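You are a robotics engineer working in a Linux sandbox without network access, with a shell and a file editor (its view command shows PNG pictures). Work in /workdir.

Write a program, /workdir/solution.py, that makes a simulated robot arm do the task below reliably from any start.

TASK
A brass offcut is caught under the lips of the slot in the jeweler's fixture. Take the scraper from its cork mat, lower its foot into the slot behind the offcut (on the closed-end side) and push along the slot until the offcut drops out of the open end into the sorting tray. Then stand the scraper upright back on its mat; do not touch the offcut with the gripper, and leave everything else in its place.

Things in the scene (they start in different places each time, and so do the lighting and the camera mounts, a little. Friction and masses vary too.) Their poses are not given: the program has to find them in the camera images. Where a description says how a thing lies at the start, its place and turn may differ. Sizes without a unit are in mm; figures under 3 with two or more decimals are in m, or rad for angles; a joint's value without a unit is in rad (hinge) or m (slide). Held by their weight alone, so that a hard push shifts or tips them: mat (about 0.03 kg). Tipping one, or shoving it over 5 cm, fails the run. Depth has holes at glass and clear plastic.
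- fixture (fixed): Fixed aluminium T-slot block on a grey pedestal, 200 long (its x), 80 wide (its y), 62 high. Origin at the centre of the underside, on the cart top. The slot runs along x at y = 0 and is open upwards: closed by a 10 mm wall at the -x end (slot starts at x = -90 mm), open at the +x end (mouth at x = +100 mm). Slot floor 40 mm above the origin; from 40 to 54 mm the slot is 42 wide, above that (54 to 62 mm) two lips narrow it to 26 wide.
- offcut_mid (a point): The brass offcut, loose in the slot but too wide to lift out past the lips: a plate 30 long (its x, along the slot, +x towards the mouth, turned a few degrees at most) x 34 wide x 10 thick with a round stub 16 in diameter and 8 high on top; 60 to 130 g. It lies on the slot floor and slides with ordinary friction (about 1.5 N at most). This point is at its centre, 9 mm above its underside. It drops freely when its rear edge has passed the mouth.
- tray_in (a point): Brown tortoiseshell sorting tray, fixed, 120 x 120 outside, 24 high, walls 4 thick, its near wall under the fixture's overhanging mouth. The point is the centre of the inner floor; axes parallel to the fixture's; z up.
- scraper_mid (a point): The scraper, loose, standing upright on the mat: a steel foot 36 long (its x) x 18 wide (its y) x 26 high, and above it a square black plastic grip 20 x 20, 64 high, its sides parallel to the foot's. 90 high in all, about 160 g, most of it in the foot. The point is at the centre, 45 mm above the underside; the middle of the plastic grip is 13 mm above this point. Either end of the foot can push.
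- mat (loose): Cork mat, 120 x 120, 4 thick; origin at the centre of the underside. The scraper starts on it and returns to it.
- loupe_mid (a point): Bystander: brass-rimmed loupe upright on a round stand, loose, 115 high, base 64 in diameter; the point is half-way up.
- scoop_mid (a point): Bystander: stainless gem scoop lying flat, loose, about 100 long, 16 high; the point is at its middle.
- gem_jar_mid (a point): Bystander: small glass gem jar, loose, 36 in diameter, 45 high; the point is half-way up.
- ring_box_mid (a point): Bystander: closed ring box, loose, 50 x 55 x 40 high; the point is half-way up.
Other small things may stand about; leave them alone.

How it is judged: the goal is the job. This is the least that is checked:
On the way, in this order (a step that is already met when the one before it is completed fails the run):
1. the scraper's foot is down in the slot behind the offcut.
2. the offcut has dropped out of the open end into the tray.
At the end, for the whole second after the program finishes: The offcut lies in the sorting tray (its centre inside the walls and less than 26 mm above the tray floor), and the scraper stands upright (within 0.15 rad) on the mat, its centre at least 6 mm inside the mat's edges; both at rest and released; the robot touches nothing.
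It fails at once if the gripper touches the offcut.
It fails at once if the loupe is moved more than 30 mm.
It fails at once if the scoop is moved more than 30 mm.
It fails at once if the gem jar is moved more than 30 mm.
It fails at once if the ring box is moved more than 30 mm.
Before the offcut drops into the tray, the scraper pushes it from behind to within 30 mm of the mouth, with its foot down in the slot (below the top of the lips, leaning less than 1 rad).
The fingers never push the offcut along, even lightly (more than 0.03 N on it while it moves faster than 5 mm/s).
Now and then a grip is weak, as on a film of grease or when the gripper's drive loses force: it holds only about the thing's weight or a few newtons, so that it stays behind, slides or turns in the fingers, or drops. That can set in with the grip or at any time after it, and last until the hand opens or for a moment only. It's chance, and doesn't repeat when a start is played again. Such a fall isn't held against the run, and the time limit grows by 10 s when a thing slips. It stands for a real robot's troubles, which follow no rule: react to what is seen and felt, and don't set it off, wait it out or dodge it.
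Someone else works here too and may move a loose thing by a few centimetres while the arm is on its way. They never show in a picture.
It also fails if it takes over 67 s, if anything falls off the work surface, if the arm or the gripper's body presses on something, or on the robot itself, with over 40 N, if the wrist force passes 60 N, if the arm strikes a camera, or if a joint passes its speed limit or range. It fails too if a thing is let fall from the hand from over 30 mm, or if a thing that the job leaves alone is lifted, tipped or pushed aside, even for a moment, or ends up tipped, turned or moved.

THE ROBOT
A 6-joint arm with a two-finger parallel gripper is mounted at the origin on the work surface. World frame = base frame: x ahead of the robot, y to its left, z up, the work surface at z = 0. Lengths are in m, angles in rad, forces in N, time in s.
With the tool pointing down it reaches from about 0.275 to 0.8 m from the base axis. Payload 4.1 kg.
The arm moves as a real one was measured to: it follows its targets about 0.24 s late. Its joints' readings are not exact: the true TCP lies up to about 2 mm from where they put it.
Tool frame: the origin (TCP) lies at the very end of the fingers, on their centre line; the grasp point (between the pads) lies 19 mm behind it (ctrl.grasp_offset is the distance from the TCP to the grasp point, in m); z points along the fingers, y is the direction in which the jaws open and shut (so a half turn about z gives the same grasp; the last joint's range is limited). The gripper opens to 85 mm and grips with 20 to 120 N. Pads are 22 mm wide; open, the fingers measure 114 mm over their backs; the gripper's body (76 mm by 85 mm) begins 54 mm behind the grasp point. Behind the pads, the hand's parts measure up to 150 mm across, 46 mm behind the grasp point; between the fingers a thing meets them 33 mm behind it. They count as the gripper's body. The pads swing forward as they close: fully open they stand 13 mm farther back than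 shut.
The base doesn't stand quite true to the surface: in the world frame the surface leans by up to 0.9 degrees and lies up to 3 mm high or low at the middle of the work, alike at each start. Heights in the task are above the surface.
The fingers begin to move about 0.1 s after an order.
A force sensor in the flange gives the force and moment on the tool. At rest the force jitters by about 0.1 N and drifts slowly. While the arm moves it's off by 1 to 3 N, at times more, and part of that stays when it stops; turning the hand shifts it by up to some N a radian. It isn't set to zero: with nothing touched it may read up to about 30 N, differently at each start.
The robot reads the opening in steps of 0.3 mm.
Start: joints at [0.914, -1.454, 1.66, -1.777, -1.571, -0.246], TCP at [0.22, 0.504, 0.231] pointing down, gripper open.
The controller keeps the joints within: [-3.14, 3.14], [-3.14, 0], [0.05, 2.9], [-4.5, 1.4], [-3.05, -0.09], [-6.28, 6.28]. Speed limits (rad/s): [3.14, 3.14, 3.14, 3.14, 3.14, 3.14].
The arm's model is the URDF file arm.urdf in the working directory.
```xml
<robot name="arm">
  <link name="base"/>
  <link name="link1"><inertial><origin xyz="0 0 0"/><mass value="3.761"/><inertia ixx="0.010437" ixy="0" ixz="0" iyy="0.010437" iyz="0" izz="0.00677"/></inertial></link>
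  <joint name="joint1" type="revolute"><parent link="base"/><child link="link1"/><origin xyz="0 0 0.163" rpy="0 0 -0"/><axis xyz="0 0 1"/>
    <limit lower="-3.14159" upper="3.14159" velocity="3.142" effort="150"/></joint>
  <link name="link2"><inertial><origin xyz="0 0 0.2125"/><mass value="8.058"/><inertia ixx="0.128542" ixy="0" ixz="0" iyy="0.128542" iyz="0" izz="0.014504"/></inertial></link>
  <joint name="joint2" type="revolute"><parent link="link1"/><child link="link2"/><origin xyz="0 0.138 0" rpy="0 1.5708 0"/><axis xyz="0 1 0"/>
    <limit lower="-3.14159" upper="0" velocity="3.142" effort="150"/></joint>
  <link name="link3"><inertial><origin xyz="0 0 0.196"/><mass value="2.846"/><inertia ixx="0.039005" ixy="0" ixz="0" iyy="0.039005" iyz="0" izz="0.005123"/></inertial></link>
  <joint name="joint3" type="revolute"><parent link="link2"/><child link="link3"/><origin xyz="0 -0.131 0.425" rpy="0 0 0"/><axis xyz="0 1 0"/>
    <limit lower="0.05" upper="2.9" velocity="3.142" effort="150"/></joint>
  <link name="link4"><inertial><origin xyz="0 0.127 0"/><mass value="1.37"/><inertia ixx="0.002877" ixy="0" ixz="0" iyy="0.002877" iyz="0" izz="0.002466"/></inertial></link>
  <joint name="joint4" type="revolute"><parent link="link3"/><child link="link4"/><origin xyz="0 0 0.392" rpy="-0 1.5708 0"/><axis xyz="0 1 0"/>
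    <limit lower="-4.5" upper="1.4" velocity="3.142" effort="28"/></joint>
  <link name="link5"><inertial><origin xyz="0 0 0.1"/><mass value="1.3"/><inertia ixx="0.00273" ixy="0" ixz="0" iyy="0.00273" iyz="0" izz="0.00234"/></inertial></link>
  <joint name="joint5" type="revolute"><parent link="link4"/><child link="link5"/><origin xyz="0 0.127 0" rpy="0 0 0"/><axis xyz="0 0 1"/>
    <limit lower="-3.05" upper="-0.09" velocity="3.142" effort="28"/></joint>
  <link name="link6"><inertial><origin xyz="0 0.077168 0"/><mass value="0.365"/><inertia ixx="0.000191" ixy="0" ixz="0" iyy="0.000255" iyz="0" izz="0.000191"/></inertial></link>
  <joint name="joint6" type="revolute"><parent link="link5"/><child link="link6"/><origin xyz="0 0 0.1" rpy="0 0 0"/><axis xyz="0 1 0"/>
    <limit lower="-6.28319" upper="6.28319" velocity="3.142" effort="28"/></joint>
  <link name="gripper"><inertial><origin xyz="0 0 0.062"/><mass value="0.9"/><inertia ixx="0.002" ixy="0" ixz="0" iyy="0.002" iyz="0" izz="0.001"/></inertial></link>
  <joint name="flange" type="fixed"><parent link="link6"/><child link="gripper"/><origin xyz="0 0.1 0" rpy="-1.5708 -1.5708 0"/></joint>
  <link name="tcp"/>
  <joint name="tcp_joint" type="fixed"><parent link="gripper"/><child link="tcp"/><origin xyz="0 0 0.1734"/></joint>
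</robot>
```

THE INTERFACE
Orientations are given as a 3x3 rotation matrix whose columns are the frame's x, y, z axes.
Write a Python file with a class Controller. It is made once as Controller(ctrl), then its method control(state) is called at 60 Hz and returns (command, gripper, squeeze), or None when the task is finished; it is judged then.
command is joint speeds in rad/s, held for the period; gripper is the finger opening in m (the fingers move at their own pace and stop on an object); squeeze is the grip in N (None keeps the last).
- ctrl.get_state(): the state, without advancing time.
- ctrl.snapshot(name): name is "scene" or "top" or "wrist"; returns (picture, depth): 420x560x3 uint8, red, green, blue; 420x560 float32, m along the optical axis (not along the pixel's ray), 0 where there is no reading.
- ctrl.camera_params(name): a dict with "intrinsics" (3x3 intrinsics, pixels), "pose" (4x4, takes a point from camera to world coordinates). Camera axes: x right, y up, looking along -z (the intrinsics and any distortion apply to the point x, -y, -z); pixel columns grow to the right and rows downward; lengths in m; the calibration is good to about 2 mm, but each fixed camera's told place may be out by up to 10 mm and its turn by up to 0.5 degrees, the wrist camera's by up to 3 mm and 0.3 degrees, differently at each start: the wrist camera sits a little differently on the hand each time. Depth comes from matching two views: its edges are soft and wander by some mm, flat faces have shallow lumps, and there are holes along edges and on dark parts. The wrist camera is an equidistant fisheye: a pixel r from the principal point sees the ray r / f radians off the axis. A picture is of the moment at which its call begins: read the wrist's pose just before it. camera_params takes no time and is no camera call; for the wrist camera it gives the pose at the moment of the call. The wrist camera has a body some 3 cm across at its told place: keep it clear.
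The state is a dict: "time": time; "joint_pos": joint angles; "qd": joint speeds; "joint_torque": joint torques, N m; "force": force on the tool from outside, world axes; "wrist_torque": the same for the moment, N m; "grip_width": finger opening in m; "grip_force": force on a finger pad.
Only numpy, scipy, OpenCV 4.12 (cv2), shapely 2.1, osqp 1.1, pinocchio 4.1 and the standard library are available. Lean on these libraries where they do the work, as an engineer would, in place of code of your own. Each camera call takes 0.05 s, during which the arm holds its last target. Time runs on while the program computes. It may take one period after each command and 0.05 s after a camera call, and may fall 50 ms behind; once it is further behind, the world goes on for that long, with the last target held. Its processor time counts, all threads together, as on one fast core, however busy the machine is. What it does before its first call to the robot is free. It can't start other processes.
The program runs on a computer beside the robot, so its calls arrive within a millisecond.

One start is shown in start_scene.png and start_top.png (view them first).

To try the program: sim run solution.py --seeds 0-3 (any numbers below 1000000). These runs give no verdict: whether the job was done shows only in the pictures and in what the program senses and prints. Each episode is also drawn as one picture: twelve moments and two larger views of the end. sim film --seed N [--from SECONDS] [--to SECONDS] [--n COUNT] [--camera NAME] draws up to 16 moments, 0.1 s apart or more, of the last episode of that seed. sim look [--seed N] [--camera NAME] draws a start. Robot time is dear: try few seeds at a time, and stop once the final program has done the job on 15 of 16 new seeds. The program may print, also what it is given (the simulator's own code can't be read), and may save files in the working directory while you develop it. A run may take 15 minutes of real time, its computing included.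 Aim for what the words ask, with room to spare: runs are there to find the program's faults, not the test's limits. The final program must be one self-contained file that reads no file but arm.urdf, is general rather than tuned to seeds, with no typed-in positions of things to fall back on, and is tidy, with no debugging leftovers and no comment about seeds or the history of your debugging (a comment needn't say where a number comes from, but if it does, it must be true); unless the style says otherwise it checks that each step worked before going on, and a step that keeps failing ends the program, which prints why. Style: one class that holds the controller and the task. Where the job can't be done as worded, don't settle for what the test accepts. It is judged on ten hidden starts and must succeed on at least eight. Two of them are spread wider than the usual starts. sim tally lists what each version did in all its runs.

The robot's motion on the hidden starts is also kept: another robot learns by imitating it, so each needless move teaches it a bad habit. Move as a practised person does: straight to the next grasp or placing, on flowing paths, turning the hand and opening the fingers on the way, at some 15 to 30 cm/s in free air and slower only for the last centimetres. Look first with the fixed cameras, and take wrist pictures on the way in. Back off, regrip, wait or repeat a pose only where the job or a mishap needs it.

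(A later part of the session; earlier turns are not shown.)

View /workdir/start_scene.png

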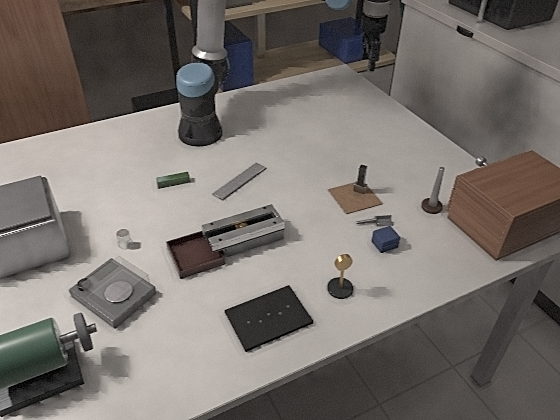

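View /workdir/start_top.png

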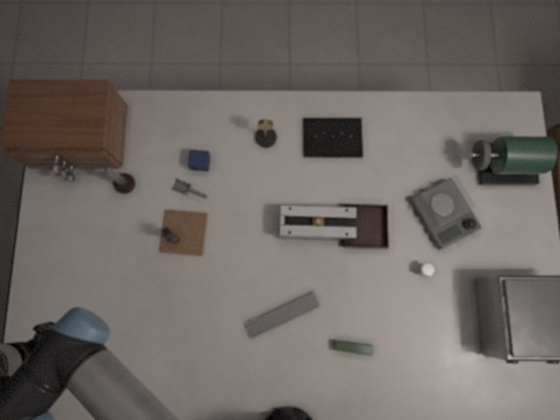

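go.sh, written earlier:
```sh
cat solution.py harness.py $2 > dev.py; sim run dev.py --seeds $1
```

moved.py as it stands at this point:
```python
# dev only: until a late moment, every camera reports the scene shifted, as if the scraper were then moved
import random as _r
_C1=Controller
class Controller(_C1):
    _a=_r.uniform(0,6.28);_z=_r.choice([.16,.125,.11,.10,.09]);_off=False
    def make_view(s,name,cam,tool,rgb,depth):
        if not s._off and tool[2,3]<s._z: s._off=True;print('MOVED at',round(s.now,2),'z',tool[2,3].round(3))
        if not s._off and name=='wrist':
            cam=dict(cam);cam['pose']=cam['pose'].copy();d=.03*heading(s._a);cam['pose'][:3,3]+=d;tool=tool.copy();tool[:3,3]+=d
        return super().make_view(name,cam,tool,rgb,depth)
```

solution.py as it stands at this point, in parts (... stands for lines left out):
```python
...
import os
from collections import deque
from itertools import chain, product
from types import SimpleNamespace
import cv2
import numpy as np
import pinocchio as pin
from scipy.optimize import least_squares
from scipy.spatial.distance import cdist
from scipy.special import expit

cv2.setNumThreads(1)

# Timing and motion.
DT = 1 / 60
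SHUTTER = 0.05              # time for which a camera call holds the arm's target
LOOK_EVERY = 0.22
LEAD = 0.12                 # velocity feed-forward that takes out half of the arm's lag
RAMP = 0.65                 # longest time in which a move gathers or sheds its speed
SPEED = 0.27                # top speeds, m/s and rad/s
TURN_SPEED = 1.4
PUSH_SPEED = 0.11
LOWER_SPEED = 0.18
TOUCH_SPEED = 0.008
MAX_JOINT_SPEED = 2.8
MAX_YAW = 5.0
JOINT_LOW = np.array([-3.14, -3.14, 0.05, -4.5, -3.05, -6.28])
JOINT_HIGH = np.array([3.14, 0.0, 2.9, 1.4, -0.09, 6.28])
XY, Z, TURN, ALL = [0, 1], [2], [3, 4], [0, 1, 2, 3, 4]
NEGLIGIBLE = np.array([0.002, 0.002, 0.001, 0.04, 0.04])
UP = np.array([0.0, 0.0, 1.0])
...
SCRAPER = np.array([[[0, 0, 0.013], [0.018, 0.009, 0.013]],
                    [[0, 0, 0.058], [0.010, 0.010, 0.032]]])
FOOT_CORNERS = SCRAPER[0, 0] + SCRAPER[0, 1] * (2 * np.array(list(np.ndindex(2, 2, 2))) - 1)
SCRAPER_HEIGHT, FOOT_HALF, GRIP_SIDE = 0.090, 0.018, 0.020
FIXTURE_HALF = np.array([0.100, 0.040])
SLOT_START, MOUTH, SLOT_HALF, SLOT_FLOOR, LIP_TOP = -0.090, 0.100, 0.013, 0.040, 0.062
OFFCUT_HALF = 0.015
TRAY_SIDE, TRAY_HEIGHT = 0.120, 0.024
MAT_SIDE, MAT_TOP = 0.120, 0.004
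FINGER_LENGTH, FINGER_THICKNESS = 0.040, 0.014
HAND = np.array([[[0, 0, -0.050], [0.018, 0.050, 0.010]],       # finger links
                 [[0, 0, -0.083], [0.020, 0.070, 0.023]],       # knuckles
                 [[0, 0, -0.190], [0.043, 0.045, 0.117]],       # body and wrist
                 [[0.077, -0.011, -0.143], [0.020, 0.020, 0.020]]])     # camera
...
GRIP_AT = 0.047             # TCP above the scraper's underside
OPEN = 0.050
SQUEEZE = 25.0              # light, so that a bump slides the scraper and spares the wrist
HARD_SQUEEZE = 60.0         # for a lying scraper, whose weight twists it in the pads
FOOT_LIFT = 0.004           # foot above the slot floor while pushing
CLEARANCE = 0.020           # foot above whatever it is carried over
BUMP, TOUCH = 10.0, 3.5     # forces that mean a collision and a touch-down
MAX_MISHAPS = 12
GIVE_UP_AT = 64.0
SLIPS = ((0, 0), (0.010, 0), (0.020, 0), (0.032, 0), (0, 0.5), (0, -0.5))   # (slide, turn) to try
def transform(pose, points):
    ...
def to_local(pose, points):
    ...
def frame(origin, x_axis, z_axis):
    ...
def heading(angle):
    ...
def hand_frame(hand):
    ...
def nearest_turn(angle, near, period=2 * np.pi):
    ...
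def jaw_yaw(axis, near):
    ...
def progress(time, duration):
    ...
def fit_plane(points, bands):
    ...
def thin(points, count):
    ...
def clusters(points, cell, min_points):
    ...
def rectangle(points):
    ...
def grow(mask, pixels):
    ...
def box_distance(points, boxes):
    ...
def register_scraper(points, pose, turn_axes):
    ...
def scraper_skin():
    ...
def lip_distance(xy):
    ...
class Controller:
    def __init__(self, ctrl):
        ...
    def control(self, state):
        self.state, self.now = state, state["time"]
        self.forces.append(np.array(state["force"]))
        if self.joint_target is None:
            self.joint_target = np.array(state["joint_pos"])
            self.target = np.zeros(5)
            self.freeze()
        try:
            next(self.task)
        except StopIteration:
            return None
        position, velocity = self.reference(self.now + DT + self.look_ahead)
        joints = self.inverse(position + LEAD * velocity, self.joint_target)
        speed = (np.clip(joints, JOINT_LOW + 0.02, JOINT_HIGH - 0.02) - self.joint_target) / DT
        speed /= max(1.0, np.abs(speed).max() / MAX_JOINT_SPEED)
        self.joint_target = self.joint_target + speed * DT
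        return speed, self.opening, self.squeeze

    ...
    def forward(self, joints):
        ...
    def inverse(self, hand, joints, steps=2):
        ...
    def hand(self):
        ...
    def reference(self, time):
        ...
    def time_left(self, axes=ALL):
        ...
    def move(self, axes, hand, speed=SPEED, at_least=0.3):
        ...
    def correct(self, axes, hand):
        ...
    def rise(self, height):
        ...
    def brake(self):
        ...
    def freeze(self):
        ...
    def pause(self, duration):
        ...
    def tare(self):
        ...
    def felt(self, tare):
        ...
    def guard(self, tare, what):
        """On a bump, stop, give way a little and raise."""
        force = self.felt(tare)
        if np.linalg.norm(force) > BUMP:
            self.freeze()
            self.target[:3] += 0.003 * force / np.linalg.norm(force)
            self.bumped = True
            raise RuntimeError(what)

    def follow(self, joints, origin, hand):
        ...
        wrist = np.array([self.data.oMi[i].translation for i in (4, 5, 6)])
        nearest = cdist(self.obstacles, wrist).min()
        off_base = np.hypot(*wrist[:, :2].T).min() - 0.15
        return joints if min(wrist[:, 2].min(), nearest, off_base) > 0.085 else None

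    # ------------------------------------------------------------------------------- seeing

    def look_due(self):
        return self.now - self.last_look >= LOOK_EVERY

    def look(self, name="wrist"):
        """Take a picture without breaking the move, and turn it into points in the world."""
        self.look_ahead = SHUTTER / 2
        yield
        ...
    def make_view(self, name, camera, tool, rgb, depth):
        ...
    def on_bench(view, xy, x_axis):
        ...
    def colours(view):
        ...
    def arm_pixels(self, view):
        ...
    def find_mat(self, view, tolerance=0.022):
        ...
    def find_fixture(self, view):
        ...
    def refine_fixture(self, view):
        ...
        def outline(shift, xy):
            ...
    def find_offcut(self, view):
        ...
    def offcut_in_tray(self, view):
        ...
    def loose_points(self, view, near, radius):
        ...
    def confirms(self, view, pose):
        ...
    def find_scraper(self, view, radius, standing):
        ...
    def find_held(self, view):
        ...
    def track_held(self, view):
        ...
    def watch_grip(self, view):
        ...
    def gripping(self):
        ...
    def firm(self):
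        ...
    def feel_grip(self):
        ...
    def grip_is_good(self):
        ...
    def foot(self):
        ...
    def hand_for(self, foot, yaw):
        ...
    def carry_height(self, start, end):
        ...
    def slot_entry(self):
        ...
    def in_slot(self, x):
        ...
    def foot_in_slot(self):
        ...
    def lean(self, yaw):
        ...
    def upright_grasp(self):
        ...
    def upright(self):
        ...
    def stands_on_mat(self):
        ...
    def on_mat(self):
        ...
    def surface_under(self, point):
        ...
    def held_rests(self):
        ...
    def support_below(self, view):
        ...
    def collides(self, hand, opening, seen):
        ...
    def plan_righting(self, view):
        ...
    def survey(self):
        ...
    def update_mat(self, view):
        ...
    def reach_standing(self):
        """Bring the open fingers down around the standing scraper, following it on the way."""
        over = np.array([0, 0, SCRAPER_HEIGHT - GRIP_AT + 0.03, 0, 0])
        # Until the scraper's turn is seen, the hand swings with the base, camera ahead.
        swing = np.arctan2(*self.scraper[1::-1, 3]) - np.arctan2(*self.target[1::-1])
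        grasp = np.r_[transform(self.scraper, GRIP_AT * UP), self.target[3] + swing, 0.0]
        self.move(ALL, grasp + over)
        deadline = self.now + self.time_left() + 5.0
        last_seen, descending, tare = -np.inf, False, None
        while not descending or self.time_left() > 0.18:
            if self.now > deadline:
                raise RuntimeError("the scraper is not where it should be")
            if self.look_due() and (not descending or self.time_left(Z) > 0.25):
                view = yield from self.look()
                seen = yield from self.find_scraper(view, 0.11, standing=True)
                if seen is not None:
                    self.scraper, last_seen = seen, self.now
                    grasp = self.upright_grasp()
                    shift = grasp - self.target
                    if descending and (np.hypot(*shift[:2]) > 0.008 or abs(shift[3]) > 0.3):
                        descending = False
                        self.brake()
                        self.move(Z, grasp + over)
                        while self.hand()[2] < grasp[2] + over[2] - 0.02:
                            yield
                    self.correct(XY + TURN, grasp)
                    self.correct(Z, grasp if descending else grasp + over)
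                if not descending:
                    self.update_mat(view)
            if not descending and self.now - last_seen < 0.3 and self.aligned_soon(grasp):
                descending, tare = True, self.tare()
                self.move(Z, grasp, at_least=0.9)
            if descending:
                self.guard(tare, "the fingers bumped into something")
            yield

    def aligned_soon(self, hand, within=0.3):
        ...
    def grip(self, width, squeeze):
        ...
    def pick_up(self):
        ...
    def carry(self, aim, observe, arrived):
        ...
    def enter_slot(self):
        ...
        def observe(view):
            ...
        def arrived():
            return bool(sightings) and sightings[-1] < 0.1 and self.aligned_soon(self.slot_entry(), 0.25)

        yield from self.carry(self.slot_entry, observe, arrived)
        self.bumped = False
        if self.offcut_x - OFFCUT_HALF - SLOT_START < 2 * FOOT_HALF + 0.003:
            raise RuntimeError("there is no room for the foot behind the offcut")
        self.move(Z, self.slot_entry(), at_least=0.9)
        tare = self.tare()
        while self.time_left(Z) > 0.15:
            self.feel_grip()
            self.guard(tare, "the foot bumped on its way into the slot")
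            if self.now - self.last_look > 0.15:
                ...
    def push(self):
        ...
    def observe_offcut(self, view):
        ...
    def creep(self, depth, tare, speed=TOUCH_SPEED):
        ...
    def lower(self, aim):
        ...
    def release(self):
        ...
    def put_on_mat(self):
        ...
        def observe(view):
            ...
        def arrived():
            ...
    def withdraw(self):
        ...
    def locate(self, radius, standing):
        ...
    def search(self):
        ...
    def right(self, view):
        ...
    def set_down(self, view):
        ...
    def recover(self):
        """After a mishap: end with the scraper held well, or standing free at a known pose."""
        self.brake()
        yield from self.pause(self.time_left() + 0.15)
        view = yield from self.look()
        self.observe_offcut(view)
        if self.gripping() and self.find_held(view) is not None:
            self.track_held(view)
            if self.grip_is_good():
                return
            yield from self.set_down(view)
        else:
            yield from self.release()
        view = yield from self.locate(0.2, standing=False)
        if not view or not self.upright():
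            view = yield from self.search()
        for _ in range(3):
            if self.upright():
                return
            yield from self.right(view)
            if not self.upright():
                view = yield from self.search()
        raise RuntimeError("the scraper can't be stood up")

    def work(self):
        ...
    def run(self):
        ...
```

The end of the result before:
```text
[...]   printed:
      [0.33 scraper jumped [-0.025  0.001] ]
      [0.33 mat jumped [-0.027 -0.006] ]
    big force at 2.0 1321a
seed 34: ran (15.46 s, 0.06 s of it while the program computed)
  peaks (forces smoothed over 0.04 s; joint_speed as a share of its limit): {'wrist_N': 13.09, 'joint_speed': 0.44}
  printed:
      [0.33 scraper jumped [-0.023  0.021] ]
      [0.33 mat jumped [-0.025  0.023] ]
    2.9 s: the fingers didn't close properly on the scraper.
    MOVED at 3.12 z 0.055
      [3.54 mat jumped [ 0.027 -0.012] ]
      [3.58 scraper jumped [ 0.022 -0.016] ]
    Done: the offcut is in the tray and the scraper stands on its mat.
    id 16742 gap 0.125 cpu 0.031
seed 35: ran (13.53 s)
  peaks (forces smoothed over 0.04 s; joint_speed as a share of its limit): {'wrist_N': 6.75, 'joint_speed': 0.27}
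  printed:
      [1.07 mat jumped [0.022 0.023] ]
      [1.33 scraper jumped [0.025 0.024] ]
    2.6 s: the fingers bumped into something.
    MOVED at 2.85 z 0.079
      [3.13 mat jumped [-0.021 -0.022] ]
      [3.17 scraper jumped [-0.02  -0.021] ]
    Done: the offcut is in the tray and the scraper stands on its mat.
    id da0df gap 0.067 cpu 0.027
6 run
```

```bash
cd /workdir; rm data/r_* data/p_*; python3 - <<'E'
s=open('solution.py').read()
def sub(a,b):
    global s
    assert s.count(a)==1,a
    s=s.replace(a,b)
sub("""    def look_due(self):
        return self.now - self.last_look >= LOOK_EVERY""","""    def look_due(self, close=False):
        return self.now - self.last_look >= (LOOK_EVERY_CLOSE if close else LOOK_EVERY)""")
sub("LOOK_EVERY = 0.22","LOOK_EVERY, LOOK_EVERY_CLOSE = 0.22, 0.12")
sub("if self.now - self.last_look > 0.15:","if self.look_due(close=True):")
sub("if self.look_due() and (not descending or self.time_left(Z) > 0.25):","if self.look_due(close=descending) and (not descending or self.time_left(Z) > 0.35):")
sub("""                        self.brake()
                        self.move(Z, grasp + over)""","""                        self.freeze()
                        self.rise(grasp[2] + over[2])""")
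sub("self.now - last_seen < 0.3 and","self.now - last_seen < 0.15 and")
sub("self.move(Z, grasp, at_least=0.9)","self.move(Z, grasp, at_least=1.0)")
open('solution.py','w').write(s)
E
sed -i 's/\[.16,.125,.11,.10,.09\]/[.16,.14,.13,.125]/' moved.py; bash go.sh 30-35 moved.py | grep -v drawn
```

```bash
cd /workdir; cat -n solution.py | sed -n '1,80p;175,2000p' | cut -c1-140 | head -620; awk 'length>100' solution.py | wc -l
```

```text
seed 30: ran (14.54 s, 0.07 s of it while the program computed)
  peaks (forces smoothed over 0.04 s; joint_speed as a share of its limit): {'wrist_N': 8.64, 'joint_speed': 0.5}
  printed:
      [0.33 scraper jumped [ 0.007 -0.022] ]
      [0.33 mat jumped [ 0.003 -0.026] ]
    MOVED at 1.62 z 0.132
      [1.63 scraper jumped [0.006 0.029] ]
      [1.63 mat jumped [0.005 0.029] ]
    3.0 s: the grip has gone weak.
    Done: the offcut is in the tray and the scraper stands on its mat.
    id cd59f gap 0.067 cpu 0.029
seed 31: ran (12.54 s, 0.06 s of it while the program computed)
  peaks (forces smoothed over 0.04 s; joint_speed as a share of its limit): {'wrist_N': 8.27, 'joint_speed': 0.19}
  printed:
      [0.32 mat jumped [-0.038  0.025] ]
      [1.33 scraper jumped [-0.027  0.021] ]
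    MOVED at 2.37 z 0.128
      [2.38 scraper jumped [ 0.02  -0.022] ]
      [2.38 mat jumped [ 0.02  -0.022] ]
    Done: the offcut is in the tray and the scraper stands on its mat.
    id 9bade gap 0.067 cpu 0.028
seed 32: ran (13.88 s, 0.08 s of it while the program computed)
  peaks (forces smoothed over 0.04 s; joint_speed as a share of its limit): {'wrist_N': 7.31, 'joint_speed': 0.4}
  printed:
      [0.82 mat jumped [ 0.033 -0.009] ]
      [1.33 scraper jumped [ 0.032 -0.01 ] ]
    MOVED at 2.27 z 0.123
      [2.28 scraper jumped [-0.029 -0.006] ]
      [2.28 mat jumped [-0.029 -0.003] ]
    3.7 s: the grip has gone weak.
      [9.17 mat jumped [ 0.001 -0.011] ]
      [9.42 mat jumped [0.    0.011] ]
    Done: the offcut is in the tray and the scraper stands on its mat.
    id bea2e gap 0.067 cpu 0.037
seed 33: ran (12.99 s, 0.07 s of it while the program computed)
  peaks (forces smoothed over 0.04 s; joint_speed as a share of its limit): {'wrist_N': 8.55, 'joint_speed': 0.46}
  printed:
      [0.33 mat jumped [-0.006 -0.025] ]
    MOVED at 1.85 z 0.124
      [1.87 scraper jumped [0.006 0.029] ]
      [1.87 mat jumped [0.005 0.028] ]
    Done: the offcut is in the tray and the scraper stands on its mat.
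    id aefd4 gap 0.067 cpu 0.038
seed 34: ran (12.82 s, 0.08 s of it while the program computed)
  peaks (forces smoothed over 0.04 s; joint_speed as a share of its limit): {'wrist_N': 11.39, 'joint_speed': 0.5}
  printed:
      [0.33 scraper jumped [ 0.027 -0.011] ]
      [0.33 mat jumped [ 0.024 -0.009] ]
    MOVED at 1.47 z 0.136
      [1.48 scraper jumped [-0.021  0.021] ]
      [1.48 mat jumped [-0.022  0.021] ]
    Done: the offcut is in the tray and the scraper stands on its mat.
    id 76435 gap 0.067 cpu 0.03
seed 35: ran (13.98 s)
  peaks (forces smoothed over 0.04 s; joint_speed as a share of its limit): {'wrist_N': 7.36, 'joint_speed': 0.27}
  printed:
      [1.07 mat jumped [0.025 0.019] ]
      [1.33 scraper jumped [0.029 0.02 ] ]
    MOVED at 2.52 z 0.115
      [2.53 scraper jumped [-0.024 -0.019] ]
      [2.53 mat jumped [-0.024 -0.018] ]
    4.0 s: the grip has gone weak.
    Done: the offcut is in the tray and the scraper stands on its mat.
    id 9f905 gap 0.067 cpu 0.037
6 run
```

```text
     1	"""Push a brass offcut out of a T-slot with a scraper, then stand the scraper back on its mat.
     2	
     3	The top camera finds the fixture, the mat and the scraper roughly.  Wrist pictures taken on the
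     4	move refine them and watch the scraper in the fingers.  The foot and the slot are measured with
     5	the same camera, so its mounting error cancels when one is lowered into the other.
     6	
     7	The task is a generator that yields once per control period.  A step that goes wrong raises
     8	RuntimeError; the scraper is then set down or searched for, gripped anew, and the job goes on.
     9	
    10	A hand pose is (x, y, z, yaw, tilt): the TCP, the heading of the tool's x axis (the camera's
    11	side) and the lean about the jaw axis.  Poses of things are 4x4 matrices; the origins of the
    12	scraper, the fixture and the mat are the centres of their undersides.
    13	"""
    14	import os
    15	from collections import deque
    16	from itertools import chain, product
    17	from types import SimpleNamespace
    18	
    19	import cv2
    20	import numpy as np
    21	import pinocchio as pin
    22	from scipy.optimize import least_squares
    23	from scipy.spatial.distance import cdist
    24	from scipy.special import expit
    25	
    26	cv2.setNumThreads(1)
    27	
    28	# Timing and motion.
    29	DT = 1 / 60
    30	SHUTTER = 0.05              # time for which a camera call holds the arm's target
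    31	LOOK_EVERY, LOOK_EVERY_CLOSE = 0.22, 0.12
    32	LEAD = 0.12                 # velocity feed-forward that takes out half of the arm's lag
    33	RAMP = 0.65                 # longest time in which a move gathers or sheds its speed
    34	SPEED = 0.27                # top speeds, m/s and rad/s
    35	TURN_SPEED = 1.4
    36	PUSH_SPEED = 0.11
    37	LOWER_SPEED = 0.18
    38	TOUCH_SPEED = 0.008
    39	MAX_JOINT_SPEED = 2.8
    40	MAX_YAW = 5.0
    41	JOINT_LOW = np.array([-3.14, -3.14, 0.05, -4.5, -3.05, -6.28])
    42	JOINT_HIGH = np.array([3.14, 0.0, 2.9, 1.4, -0.09, 6.28])
    43	XY, Z, TURN, ALL = [0, 1], [2], [3, 4], [0, 1, 2, 3, 4]
    44	NEGLIGIBLE = np.array([0.002, 0.002, 0.001, 0.04, 0.04])
    45	UP = np.array([0.0, 0.0, 1.0])
    46	
    47	# Shapes; a box is (centre, half sizes).
    48	SCRAPER = np.array([[[0, 0, 0.013], [0.018, 0.009, 0.013]],
    49	                    [[0, 0, 0.058], [0.010, 0.010, 0.032]]])
    50	FOOT_CORNERS = SCRAPER[0, 0] + SCRAPER[0, 1] * (2 * np.array(list(np.ndindex(2, 2, 2))) - 1)
    51	SCRAPER_HEIGHT, FOOT_HALF, GRIP_SIDE = 0.090, 0.018, 0.020
    52	FIXTURE_HALF = np.array([0.100, 0.040])
    53	SLOT_START, MOUTH, SLOT_HALF, SLOT_FLOOR, LIP_TOP = -0.090, 0.100, 0.013, 0.040, 0.062
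    54	OFFCUT_HALF = 0.015
    55	TRAY_SIDE, TRAY_HEIGHT = 0.120, 0.024
    56	MAT_SIDE, MAT_TOP = 0.120, 0.004
    57	FINGER_LENGTH, FINGER_THICKNESS = 0.040, 0.014
    58	HAND = np.array([[[0, 0, -0.050], [0.018, 0.050, 0.010]],       # finger links
    59	                 [[0, 0, -0.083], [0.020, 0.070, 0.023]],       # knuckles
    60	                 [[0, 0, -0.190], [0.043, 0.045, 0.117]],       # body and wrist
    61	                 [[0.077, -0.011, -0.143], [0.020, 0.020, 0.020]]])     # camera
    62	
    63	# How the job is done.
    64	GRIP_AT = 0.047             # TCP above the scraper's underside
    65	OPEN = 0.050
    66	SQUEEZE = 25.0              # light, so that a bump slides the scraper and spares the wrist
    67	HARD_SQUEEZE = 60.0         # for a lying scraper, whose weight twists it in the pads
    68	FOOT_LIFT = 0.004           # foot above the slot floor while pushing
    69	CLEARANCE = 0.020           # foot above whatever it is carried over
    70	BUMP, TOUCH = 10.0, 3.5     # forces that mean a collision and a touch-down
    71	MAX_MISHAPS = 12
    72	GIVE_UP_AT = 64.0
    73	SLIPS = ((0, 0), (0.010, 0), (0.020, 0), (0.032, 0), (0, 0.5), (0, -0.5))   # (slide, turn) to try
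    74	
    75	
    76	def transform(pose, points):
    77	    return points @ pose[:3, :3].T + pose[:3, 3]
    78	
    79	
    80	def to_local(pose, points):
   175	    for scale in (0.008, 0.006, 0.004, 0.003, 0.002, 0.002, 0.0015, 0.0015, 0.0015, 0.0015):
   176	        local = to_local(pose, points)
   177	        distance, gradient = box_distance(local, SCRAPER)
   178	        jacobian = np.c_[gradient, np.cross(local, gradient)][:, free]
   179	        weighted = jacobian.T / (1 + (distance / scale) ** 2)
   180	        step = np.zeros(6)
   181	        step[free] = np.linalg.solve(weighted @ jacobian + damping, weighted @ distance)
   182	        pose = pose @ pin.exp6(step).homogeneous
   183	    return pose, np.mean(np.exp(-(distance / 0.0025) ** 2))
   184	
   185	
   186	def scraper_skin():
   187	    """Points spread over the scraper's faces, and their normals."""
   188	    points, normals = [], []
   189	    for centre, half in SCRAPER:
   190	        ticks = [np.linspace(-h + 0.003, h - 0.003, int(h / 0.002)) for h in half]
   191	        for axis in range(3):
   192	            for side in (-1, 1):
   193	                face = ticks[:axis] + [[side * half[axis]]] + ticks[axis + 1:]
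   194	                face = np.stack(np.meshgrid(*face), -1).reshape(-1, 3)
   195	                points.append(centre + face)
   196	                normals.append(np.tile(side * np.eye(3)[axis], (len(face), 1)))
   197	    return np.vstack(points), np.vstack(normals)
   198	
   199	
   200	def lip_distance(xy):
   201	    """Signed distance from the outline of the fixture's top face, in the fixture's frame."""
   202	    x, y = xy[:, 0], np.abs(xy[:, 1])
   203	    block = np.maximum(np.abs(x) - FIXTURE_HALF[0], y - FIXTURE_HALF[1])
   204	    return np.maximum(block, np.minimum(x - SLOT_START, SLOT_HALF - y))
   205	
   206	
   207	class Controller:
   208	    def __init__(self, ctrl):
   209	        self.ctrl = ctrl
   210	        urdf = os.path.join(os.path.dirname(os.path.abspath(__file__)), "arm.urdf")
   211	        self.model = pin.buildModelFromUrdf(urdf if os.path.exists(urdf) else "arm.urdf")
   212	        self.data = self.model.createData()
   213	        self.tcp = self.model.getFrameId("tcp")
   214	        self.skin = scraper_skin()
   215	        self.rays = {}
   216	
   217	        self.state = None
   218	        self.now = 0.0
   219	        self.forces = deque(maxlen=15)
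   220	        self.joint_target = None
   221	        self.opening, self.squeeze = OPEN, SQUEEZE
   222	        self.look_ahead = 0.0
   223	        self.last_look = -np.inf
   224	        self.target = None          # the hand pose at which the moves under way will end
   225	        self.moves = []             # (start time, duration, displacement), superposed
   226	
   227	        self.fixture = self.mat = self.scraper = None
   228	        self.mat_contact = None     # a point of the mat's top: where the gripped foot stood
   229	        self.obstacles = None       # (x, y, height) of what stands on the bench
   230	        self.offcut_x = 0.0         # along the slot, in the fixture's frame
   231	        self.offcut_out = self.offcut_seen_in_tray = False
   232	        self.held = None            # the scraper in the tool frame, while it is gripped
   233	        self.held_looks = 0
   234	        self.slips = 0              # times the scraper was seen to move in the present grip
   235	        self.weak = False           # the present grip is known to be weak and is being given up
   236	        self.bumped = False
   237	        self.mat_yaw = None         # the yaw at which a leaning hand can reach the mat
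   238	        self.lay_tilt = None        # the hand's tilt, if the scraper is to be laid down, not stood
   239	        self.jaw_axis = 0           # the scraper's axis that lies between the pads
   240	        self.task = self.run()
   241	
   242	    def control(self, state):
   243	        self.state, self.now = state, state["time"]
   244	        self.forces.append(np.array(state["force"]))
   245	        if self.joint_target is None:
   246	            self.joint_target = np.array(state["joint_pos"])
   247	            self.target = np.zeros(5)
   248	            self.freeze()
   249	        try:
   250	            next(self.task)
   251	        except StopIteration:
   252	            return None
   253	        position, velocity = self.reference(self.now + DT + self.look_ahead)
   254	        joints = self.inverse(position + LEAD * velocity, self.joint_target)
   255	        speed = (np.clip(joints, JOINT_LOW + 0.02, JOINT_HIGH - 0.02) - self.joint_target) / DT
   256	        speed /= max(1.0, np.abs(speed).max() / MAX_JOINT_SPEED)
   257	        self.joint_target = self.joint_target + speed * DT
   258	        return speed, self.opening, self.squeeze
   259	
   260	    # ------------------------------------------------------------------ kinematics and motion
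   261	
   262	    def forward(self, joints):
   263	        pin.framesForwardKinematics(self.model, self.data, np.asarray(joints))
   264	        return self.data.oMf[self.tcp].homogeneous
   265	
   266	    def inverse(self, hand, joints, steps=2):
   267	        goal = hand_frame(hand)
   268	        for _ in range(steps):
   269	            tool = self.forward(joints)
   270	            error = np.r_[goal[:3, 3] - tool[:3, 3], pin.log3(goal[:3, :3] @ tool[:3, :3].T)]
   271	            jacobian = pin.computeFrameJacobian(self.model, self.data, joints, self.tcp,
   272	                                                pin.LOCAL_WORLD_ALIGNED)
   273	            joints = joints + jacobian.T @ np.linalg.solve(
   274	                jacobian @ jacobian.T + 1e-5 * np.eye(6), error)
   275	        return joints
   276	
   277	    def hand(self):
   278	        """The measured hand pose."""
   279	        tool = self.forward(self.state["joint_pos"])
   280	        _, tilt, yaw = pin.rpy.matrixToRpy(tool[:3, :3])
   281	        return np.r_[tool[:3, 3], nearest_turn(yaw, self.reference(self.now)[0][3]), tilt]
   282	
   283	    def reference(self, time):
   284	        """Planned hand pose and velocity: the moves under way add up, so they blend."""
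   285	        position, velocity = self.target.copy(), np.zeros(5)
   286	        for start, duration, shift in self.moves:
   287	            done, rate = progress(time - start, duration)
   288	            position -= shift * (1 - done)
   289	            velocity += shift * rate
   290	        return position, velocity
   291	
   292	    def time_left(self, axes=ALL):
   293	        """Time until the planned motion of these coordinates has all but ended."""
   294	        return max([0.0] + [start + duration - self.now for start, duration, shift in self.moves
   295	                            if (np.abs(shift[axes]) > NEGLIGIBLE[axes]).any()])
   296	
   297	    def move(self, axes, hand, speed=SPEED, at_least=0.3):
   298	        """Add a move that takes some coordinates of the target to those of `hand`."""
   299	        shift = np.zeros(5)
   300	        shift[axes] = (hand - self.target)[axes]
   301	        length, turn = np.linalg.norm(shift[:3]), np.linalg.norm(shift[3:])
   302	        span = max(length / speed, turn / TURN_SPEED, 1.3 * length ** 0.5, 0.45 * turn ** 0.5)
   303	        duration = max(at_least, span + min(span, RAMP))
   304	        self.moves = [move for move in self.moves if move[0] + move[1] > self.now]
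   305	        self.moves.append((self.now, duration, shift))
   306	        self.target = self.target + shift
   307	
   308	    def correct(self, axes, hand):
   309	        """Shift the end of a move under way, taking longer only if the shift needs it."""
   310	        self.move(axes, hand, at_least=max(0.3, self.time_left(axes)))
   311	
   312	    def rise(self, height):
   313	        """Start upwards to a TCP height, unless already bound higher."""
   314	        self.move(Z, np.maximum(self.target, height))
   315	
   316	    def brake(self):
   317	        """Come to rest by the second half of a short move."""
   318	        position, velocity = self.reference(self.now)
   319	        duration = 0.2
   320	        shift = velocity * duration / 2
   321	        self.target, self.moves = position + shift / 2, [(self.now - duration / 2, duration, shift)]
   322	
   323	    def freeze(self):
   324	        """Drop the plan and hold the hand where it is."""
   325	        self.target, self.moves = self.hand(), []
   326	
   327	    def pause(self, duration):
   328	        end = self.now + duration
   329	        while self.now < end:
   330	            yield
   331	
   332	    def tare(self):
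   333	        return np.mean(self.forces, axis=0)
   334	
   335	    def felt(self, tare):
   336	        return np.mean(list(self.forces)[-2:], axis=0) - tare
   337	
   338	    def guard(self, tare, what):
   339	        """On a bump, stop, give way a little and raise."""
   340	        force = self.felt(tare)
   341	        if np.linalg.norm(force) > BUMP:
   342	            self.freeze()
   343	            self.target[:3] += 0.003 * force / np.linalg.norm(force)
   344	            self.bumped = True
   345	            raise RuntimeError(what)
   346	
   347	    def follow(self, joints, origin, hand):
   348	        """Joints at the end of a straight move, or None if the arm can't make it freely."""
   349	        for between in np.linspace(origin, hand, 9)[1:]:
   350	            joints = self.inverse(between, joints)
   351	            if (np.minimum(joints - JOINT_LOW, JOINT_HIGH - joints) < 0.25).any():
   352	                return None
   353	        if np.linalg.norm(self.forward(joints)[:3, 3] - hand[:3]) > 0.002:
   354	            return None
   355	        wrist = np.array([self.data.oMi[i].translation for i in (4, 5, 6)])
   356	        nearest = cdist(self.obstacles, wrist).min()
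   357	        off_base = np.hypot(*wrist[:, :2].T).min() - 0.15
   358	        return joints if min(wrist[:, 2].min(), nearest, off_base) > 0.085 else None
   359	
   360	    # ------------------------------------------------------------------------------- seeing
   361	
   362	    def look_due(self, close=False):
   363	        return self.now - self.last_look >= (LOOK_EVERY_CLOSE if close else LOOK_EVERY)
   364	
   365	    def look(self, name="wrist"):
   366	        """Take a picture without breaking the move, and turn it into points in the world."""
   367	        self.look_ahead = SHUTTER / 2
   368	        yield
   369	        self.look_ahead = 0.0
   370	        camera = self.ctrl.camera_params(name)
   371	        tool = self.forward(self.state["joint_pos"])
   372	        rgb, depth = self.ctrl.snapshot(name)
   373	        self.last_look = self.now
   374	        self.now = self.ctrl.get_state()["time"]
   375	        return self.make_view(name, camera, tool, rgb, depth)
   376	
   377	    def make_view(self, name, camera, tool, rgb, depth):
   378	        k = camera["intrinsics"]
   379	        if name not in self.rays:
   380	            v, u = np.indices(depth.shape)
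< truncated lines 287-369 >
...	        near = (np.abs(to_local(self.fixture, points)[:, :2]) < FIXTURE_HALF + 0.03).all(1)
   464	        lips = points[near & (np.abs(height - LIP_TOP) < 0.004)]
   465	        if len(lips) < 600:
   466	            return False
   467	        rise = np.median(lips[:, 2] - lips[:, :2] @ view.plane[:2] - view.plane[2])
   468	        base = self.on_bench(view, self.fixture[:2, 3], self.fixture[:3, 0])
   469	        base[2, 3] += rise - LIP_TOP
   470	        # Each ray either ends on the lips or passes their plane.
   471	        eye, local = to_local(base, view.camera[:3, 3]), to_local(base, points)
   472	        crossing = eye[:2] + (local - eye)[:, :2] * (LIP_TOP - eye[2]) / (local - eye)[:, 2:]
   473	        on_lips = local[:, 2] > LIP_TOP - 0.003
   474	
   475	        def outline(shift, xy):
   476	            c, s = np.cos(shift[2]), np.sin(shift[2])
   477	            return lip_distance((xy - shift[:2]) @ np.array([[c, -s], [s, c]]))
   478	
   479	        shift = np.zeros(3)
   480	        for blur, band in ((0.005, 0.03), (0.001, 0.005)):
   481	            chosen = thin(np.flatnonzero(np.abs(outline(shift, crossing)) < band), 1500)
   482	            xy, label = crossing[chosen], on_lips[chosen]
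   483	            shift = least_squares(lambda s: expit(-outline(s, xy) / blur) - label, shift,
   484	                                  x_scale=[1, 1, 12], method="lm", ftol=1e-4, max_nfev=30).x
   485	        inside = outline(shift, crossing) < -0.002
   486	        if inside.sum() < 400 or on_lips[inside].mean() < 0.95 or np.ptp(crossing[inside, 0]) < 0.13:
   487	            return False
   488	        self.fixture = base @ frame([*shift[:2], 0], heading(shift[2]), UP)
   489	        return True
   490	
   491	    def find_offcut(self, view):
   492	        """The offcut's place along the slot, if its plate shows above the slot floor."""
   493	        level = view.valid & (np.abs(view.height - 0.053) < 0.012)
   494	        level &= ~grow(view.valid & (view.height > LIP_TOP + 0.007), 3)
   495	        red, green, blue = self.colours(view)
   496	        brass = (green > 1.15 * blue) & (red > green)
   497	        x, y, z = to_local(self.fixture, view.points[level & brass]).T
   498	        x = x[(np.abs(y) < 0.016) & (z > SLOT_FLOOR + 0.005) & (x > SLOT_START) & (x < MOUTH + 0.02)]
   499	        if len(x) < 60:
   500	            return None
   501	        x = x[np.abs(x - np.median(x)) < 0.025]
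   502	        return np.percentile(x, [2, 98]).mean() if len(x) >= 60 else None
   503	
   504	    def offcut_in_tray(self, view):
   505	        red, green, blue = self.colours(view)
   506	        brass = view.valid & (green > 1.2 * blue) & (red < 1.6 * green) & (view.height > 0.006)
   507	        x, y, z = to_local(self.fixture, view.points[brass]).T
   508	        inside = (x > MOUTH - 0.02) & (x < MOUTH + TRAY_SIDE) & (np.abs(y) < TRAY_SIDE / 2)
   509	        return np.sum(inside & (z < SLOT_FLOOR)) > 40
   510	
   511	    def loose_points(self, view, near, radius):
   512	        """Points around a place that belong neither to the bench nor to the fixture and tray."""
   513	        points = view.points[view.valid & (view.height > 0.008)]
   514	        points = points[np.hypot(*(points[:, :2] - near[:2]).T) < radius]
   515	        x, y, z = to_local(self.fixture, points).T
   516	        block = (np.abs(x) < MOUTH + 0.005) & (np.abs(y) < FIXTURE_HALF[1] + 0.005)
   517	        tray = (x > MOUTH - 0.03) & (x < MOUTH + TRAY_SIDE) & (np.abs(y) < TRAY_SIDE / 2 + 0.005)
   518	        return points[~(block & (z < LIP_TOP + 0.003)) & ~(tray & (z < TRAY_HEIGHT + 0.003))]
   519	
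   520	    def confirms(self, view, pose):
   521	        """Share of the scraper's unhidden near side that the wrist camera finds at this pose."""
   522	        points, normals = self.skin
   523	        sight = to_local(pose, view.camera[:3, 3]) - points
   524	        facing = (sight * normals).sum(1) > 0.2 * np.linalg.norm(sight, axis=1)
   525	        x, y, z = to_local(view.camera, transform(pose, points[facing])).T
   526	        radius = np.hypot(x, y) + 1e-9
   527	        k, gain = view.intrinsics, np.arctan2(radius, -z) / radius
   528	        u, v = np.rint([k[0, 2] + k[0, 0] * gain * x, k[1, 2] - k[1, 1] * gain * y]).astype(int)
   529	        inside = (u >= 0) & (u < view.depth.shape[1]) & (v >= 0) & (v < view.depth.shape[0])
   530	        depth = view.depth[v[inside], u[inside]]
   531	        colour = view.rgb[v[inside], u[inside]].astype(float)
   532	        green_or_blue = colour[:, 1:].max(1) > 1.2 * colour[:, 0] + 10
   533	        beyond = np.where(depth > 0, depth + z[inside], -np.inf)
   534	        found = np.sum((np.abs(beyond) < 0.006) & ~green_or_blue)
   535	        return found / max(np.sum(beyond > -0.006), 0.4 * facing.sum(), 1)
   536	
   537	    def find_scraper(self, view, radius, standing):
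   538	        """The scraper's pose, near its last known one; `standing` if it can't have fallen."""
   539	        best, most = None, 0.55
   540	        for group in clusters(self.loose_points(view, self.scraper[:3, 3], radius), 0.004, 120):
   541	            group = thin(group, 300).astype(float)
   542	            centre = group.mean(0)
   543	            top = np.percentile(group[:, 2], 97)
   544	            support = top - SCRAPER_HEIGHT
   545	            guesses = []
   546	            bench = view.plane @ [*centre[:2], 1.0]
   547	            if support > bench - 0.01 and (not standing or abs(support - self.scraper[2, 3]) < 0.025):
   548	                cap = np.median(group[group[:, 2] > top - 0.006], axis=0)
   549	                guesses = [(frame([*cap[:2], support], heading(yaw), view.normal), [2])
   550	                           for yaw in np.arange(4) * np.pi / 4]
   551	            if not standing:
   552	                axis = np.linalg.svd(group - centre, full_matrices=False)[2][0]
   553	                ends = np.percentile((group - centre) @ axis, [1, 99])
   554	                side = np.cross(axis, UP + [1e-3, 0, 0])
   555	                middle = centre + ends.mean() * axis - 0.008 * UP
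   556	                if 0.05 < np.ptp(ends) < 0.115:
   557	                    guesses += [(frame(middle - z * SCRAPER_HEIGHT / 2, x, z), [0, 1, 2])
   558	                                for z in (axis, -axis) for x in (side, np.cross(axis, side))]
   559	            for guess, turn_axes in guesses:
   560	                pose, share = register_scraper(group, guess, turn_axes)
   561	                sunk = transform(pose, FOOT_CORNERS)[:, 2].min() < bench - 0.005
   562	                away = np.hypot(*(pose - self.scraper)[:2, 3])
   563	                score = share * self.confirms(view, pose) - 0.4 * away
   564	                if score > most and not sunk:
   565	                    best, most = pose, score
   566	            if guesses:
   567	                yield
   568	        return best
   569	
   570	    def find_held(self, view):
   571	        """The scraper's pose in the tool frame, or None if it isn't seen in the fingers."""
   572	        expected = view.tool @ self.held
   573	        points = self.loose_points(view, expected[:3, 3], 0.1)
   574	        local = to_local(view.tool, points)
   575	        points = points[(np.abs(local[:, 1]) < 0.024) & (np.linalg.norm(local, axis=1) < 0.095)]
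   576	        if len(points) < 100:
   577	            return None
   578	        points = thin(points, 400).astype(float)
   579	        best, most = None, 0.5
   580	        for slide, turn in SLIPS:
   581	            swing = pin.SE3(pin.rpy.rpyToMatrix(0.0, turn, 0.0), np.zeros(3)).homogeneous
   582	            guess = view.tool @ swing @ self.held @ frame(-slide * UP, heading(0), UP)
   583	            pose, share = register_scraper(points, guess, [self.jaw_axis])
   584	            score = share * self.confirms(view, pose)
   585	            if score > most:
   586	                best, most = np.linalg.inv(view.tool) @ pose, score
   587	            if most > 0.8:
   588	                break
   589	        return best
   590	
   591	    def track_held(self, view):
   592	        """Follow the scraper in the fingers.  Returns whether it has moved in them."""
   593	        seen = self.find_held(view)
   594	        if seen is None:
   595	            raise RuntimeError("the scraper is not seen in the fingers")
   596	        change = pin.log6(np.linalg.inv(self.held) @ seen).vector
   597	        slide = np.hypot(*(seen - self.held)[[0, 2], 3])
   598	        moved = self.held_looks > 0 and (slide > 0.003 or np.linalg.norm(change[3:]) > 0.08)
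   599	        self.slips += moved
   600	        self.held_looks = 1 if moved else self.held_looks + 1
   601	        self.held = self.held @ pin.exp6(change / min(self.held_looks, 4)).homogeneous
   602	        return moved
   603	
   604	    def watch_grip(self, view):
   605	        if self.track_held(view):
   606	            raise RuntimeError("the scraper slipped in the fingers")
   607	
   608	    def gripping(self):
   609	        return self.held is not None and self.state["grip_width"] > 0.011
   610	
   611	    def firm(self):
   612	        return self.state["grip_force"] > 0.65 * self.squeeze
   613	
   614	    def feel_grip(self):
   615	        if not self.gripping():
   616	            raise RuntimeError("the scraper is out of the fingers")
   617	        if not (self.firm() or self.weak):
   618	            raise RuntimeError("the grip has gone weak")
   619	
   620	    def grip_is_good(self):
   621	        """Firm, and with the scraper straight and deep enough in the fingers to go on."""
   622	        return (self.firm() and not self.weak and self.slips < 3
   623	                and self.jaw_axis == 0 and -self.held[2, 2] > np.cos(0.15)
   624	                and self.held[2, 3] < GRIP_AT + 0.02
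   625	                and abs(to_local(self.held, np.zeros(3))[1]) < 0.007)
   626	
   627	    # ------------------------------------------------------------------------------ planning
   628	
   629	    def foot(self):
   630	        """Where the gripped scraper's underside is."""
   631	        return (hand_frame(self.hand()) @ self.held)[:3, 3]
   632	
   633	    def hand_for(self, foot, yaw):
   634	        """Hand pose that holds the gripped scraper upright with its underside at `foot`."""
   635	        tilt = np.arctan2(-self.held[0, 2], -self.held[2, 2])
   636	        tilt = tilt if abs(tilt) > 0.04 else 0.0
   637	        offset = hand_frame([0.0, 0.0, 0.0, yaw, tilt])[:3, :3] @ self.held[:3, 3]
   638	        return np.r_[foot - offset, yaw, tilt]
   639	
   640	    def carry_height(self, start, end):
   641	        """Height above the bench at which the foot and the hand clear all between two places."""
   642	        line = (end - start)[:2]
   643	        offset = self.obstacles[:, :2] - start[:2]
   644	        along = np.clip(offset @ line / (line @ line + 1e-9), 0, 1)
   645	        aside = np.linalg.norm(offset - along[:, None] * line, axis=1)
   646	        height = self.obstacles[:, 2]
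   647	        tops = np.r_[np.zeros(5), height[aside < 0.05], height[aside < 0.1] - 0.075]
   648	        return np.sort(tops)[-5] + CLEARANCE
   649	
   650	    def slot_entry(self):
   651	        """Hand pose that holds the foot down in the slot, a little behind the offcut."""
   652	        rear = self.offcut_x - OFFCUT_HALF
   653	        gap = min(0.012, (rear - SLOT_START - 2 * FOOT_HALF) / 2)
   654	        return self.in_slot(rear - gap - FOOT_HALF)
   655	
   656	    def in_slot(self, x):
   657	        foot = transform(self.fixture, np.array([x, 0.0, SLOT_FLOOR + FOOT_LIFT]))
   658	        return self.hand_for(foot, jaw_yaw(self.fixture[:3, 0], self.target[3]))
   659	
   660	    def foot_in_slot(self):
   661	        x, y, z = to_local(self.fixture, self.foot())
   662	        return abs(x) < MOUTH and abs(y) < SLOT_HALF and z < LIP_TOP - 0.003
   663	
   664	    def lean(self, yaw):
   665	        """The scraper's lean towards a heading."""
   666	        return np.arctan2(self.scraper[:3, 2] @ heading(yaw), self.scraper[2, 2])
   667	
   668	    def upright_grasp(self):
   669	        """Grasp from above with the pads on the faces that the push will load."""
   670	        yaw = jaw_yaw(self.scraper[:3, 0], self.target[3])
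   671	        tilt = self.lean(yaw) if abs(self.lean(yaw)) > 0.06 else 0.0
   672	        return np.r_[transform(self.scraper, GRIP_AT * UP), yaw, tilt]
   673	
   674	    def upright(self):
   675	        return self.scraper[2, 2] > np.cos(0.12)
   676	
   677	    def stands_on_mat(self):
   678	        x, y, z = to_local(self.mat, self.scraper[:3, 3])
   679	        return (self.upright() and abs(z - MAT_TOP) < 0.01
   680	                and max(abs(x), abs(y)) < MAT_SIDE / 2 - FOOT_HALF)
   681	
   682	    def on_mat(self):
   683	        """Hand pose that puts the gripped scraper down in the middle of the mat."""
   684	        middle = transform(self.mat, MAT_TOP * UP)
   685	        yaw = self.target[3] if self.mat_yaw is None else self.mat_yaw
   686	        if self.lay_tilt is None:
   687	            return self.hand_for(middle, yaw)
   688	        hand = np.r_[middle, yaw, self.lay_tilt]
   689	        hand[2] += middle[2] - transform(hand_frame(hand) @ self.held, FOOT_CORNERS)[:, 2].min()
   690	        return hand
   691	
   692	    def surface_under(self, point):
   693	        """The point of the bench, the mat or the fixture that lies under a point."""
   694	        x, y, _ = to_local(self.fixture, point)
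   695	        if abs(x) < FIXTURE_HALF[0] and abs(y) < FIXTURE_HALF[1]:
   696	            in_slot = x > SLOT_START and abs(y) < SLOT_HALF
   697	            return transform(self.fixture, np.array([x, y, SLOT_FLOOR if in_slot else LIP_TOP]))
   698	        x, y, _ = to_local(self.mat, point)
   699	        return transform(self.mat, np.array([x, y, MAT_TOP * (max(abs(x), abs(y)) < MAT_SIDE / 2)]))
   700	
   701	    def held_rests(self):
   702	        """Whether the gripped scraper is down on something."""
   703	        foot = transform(hand_frame(self.hand()) @ self.held, FOOT_CORNERS)
   704	        return min(corner[2] - self.surface_under(corner)[2] for corner in foot) < 0.002
   705	
   706	    def support_below(self, view):
   707	        """The point under the foot, where the hand is coming to rest, if it can be stood there."""
   708	        scraper = hand_frame(self.target) @ self.held
   709	        foot = scraper[:3, 3]
   710	        x, y, _ = to_local(self.fixture, foot)
   711	        last_x = MOUTH - 0.010 if self.offcut_out else self.offcut_x - OFFCUT_HALF - FOOT_HALF
   712	        fits_slot = (SLOT_START + FOOT_HALF < x < last_x and abs(y) < 0.003
   713	                     and abs(scraper[:3, 0] @ self.fixture[:3, 1]) < 0.05)
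   714	        off_mat = np.abs(to_local(self.mat, foot)[:2]).max() - MAT_SIDE / 2
7
```

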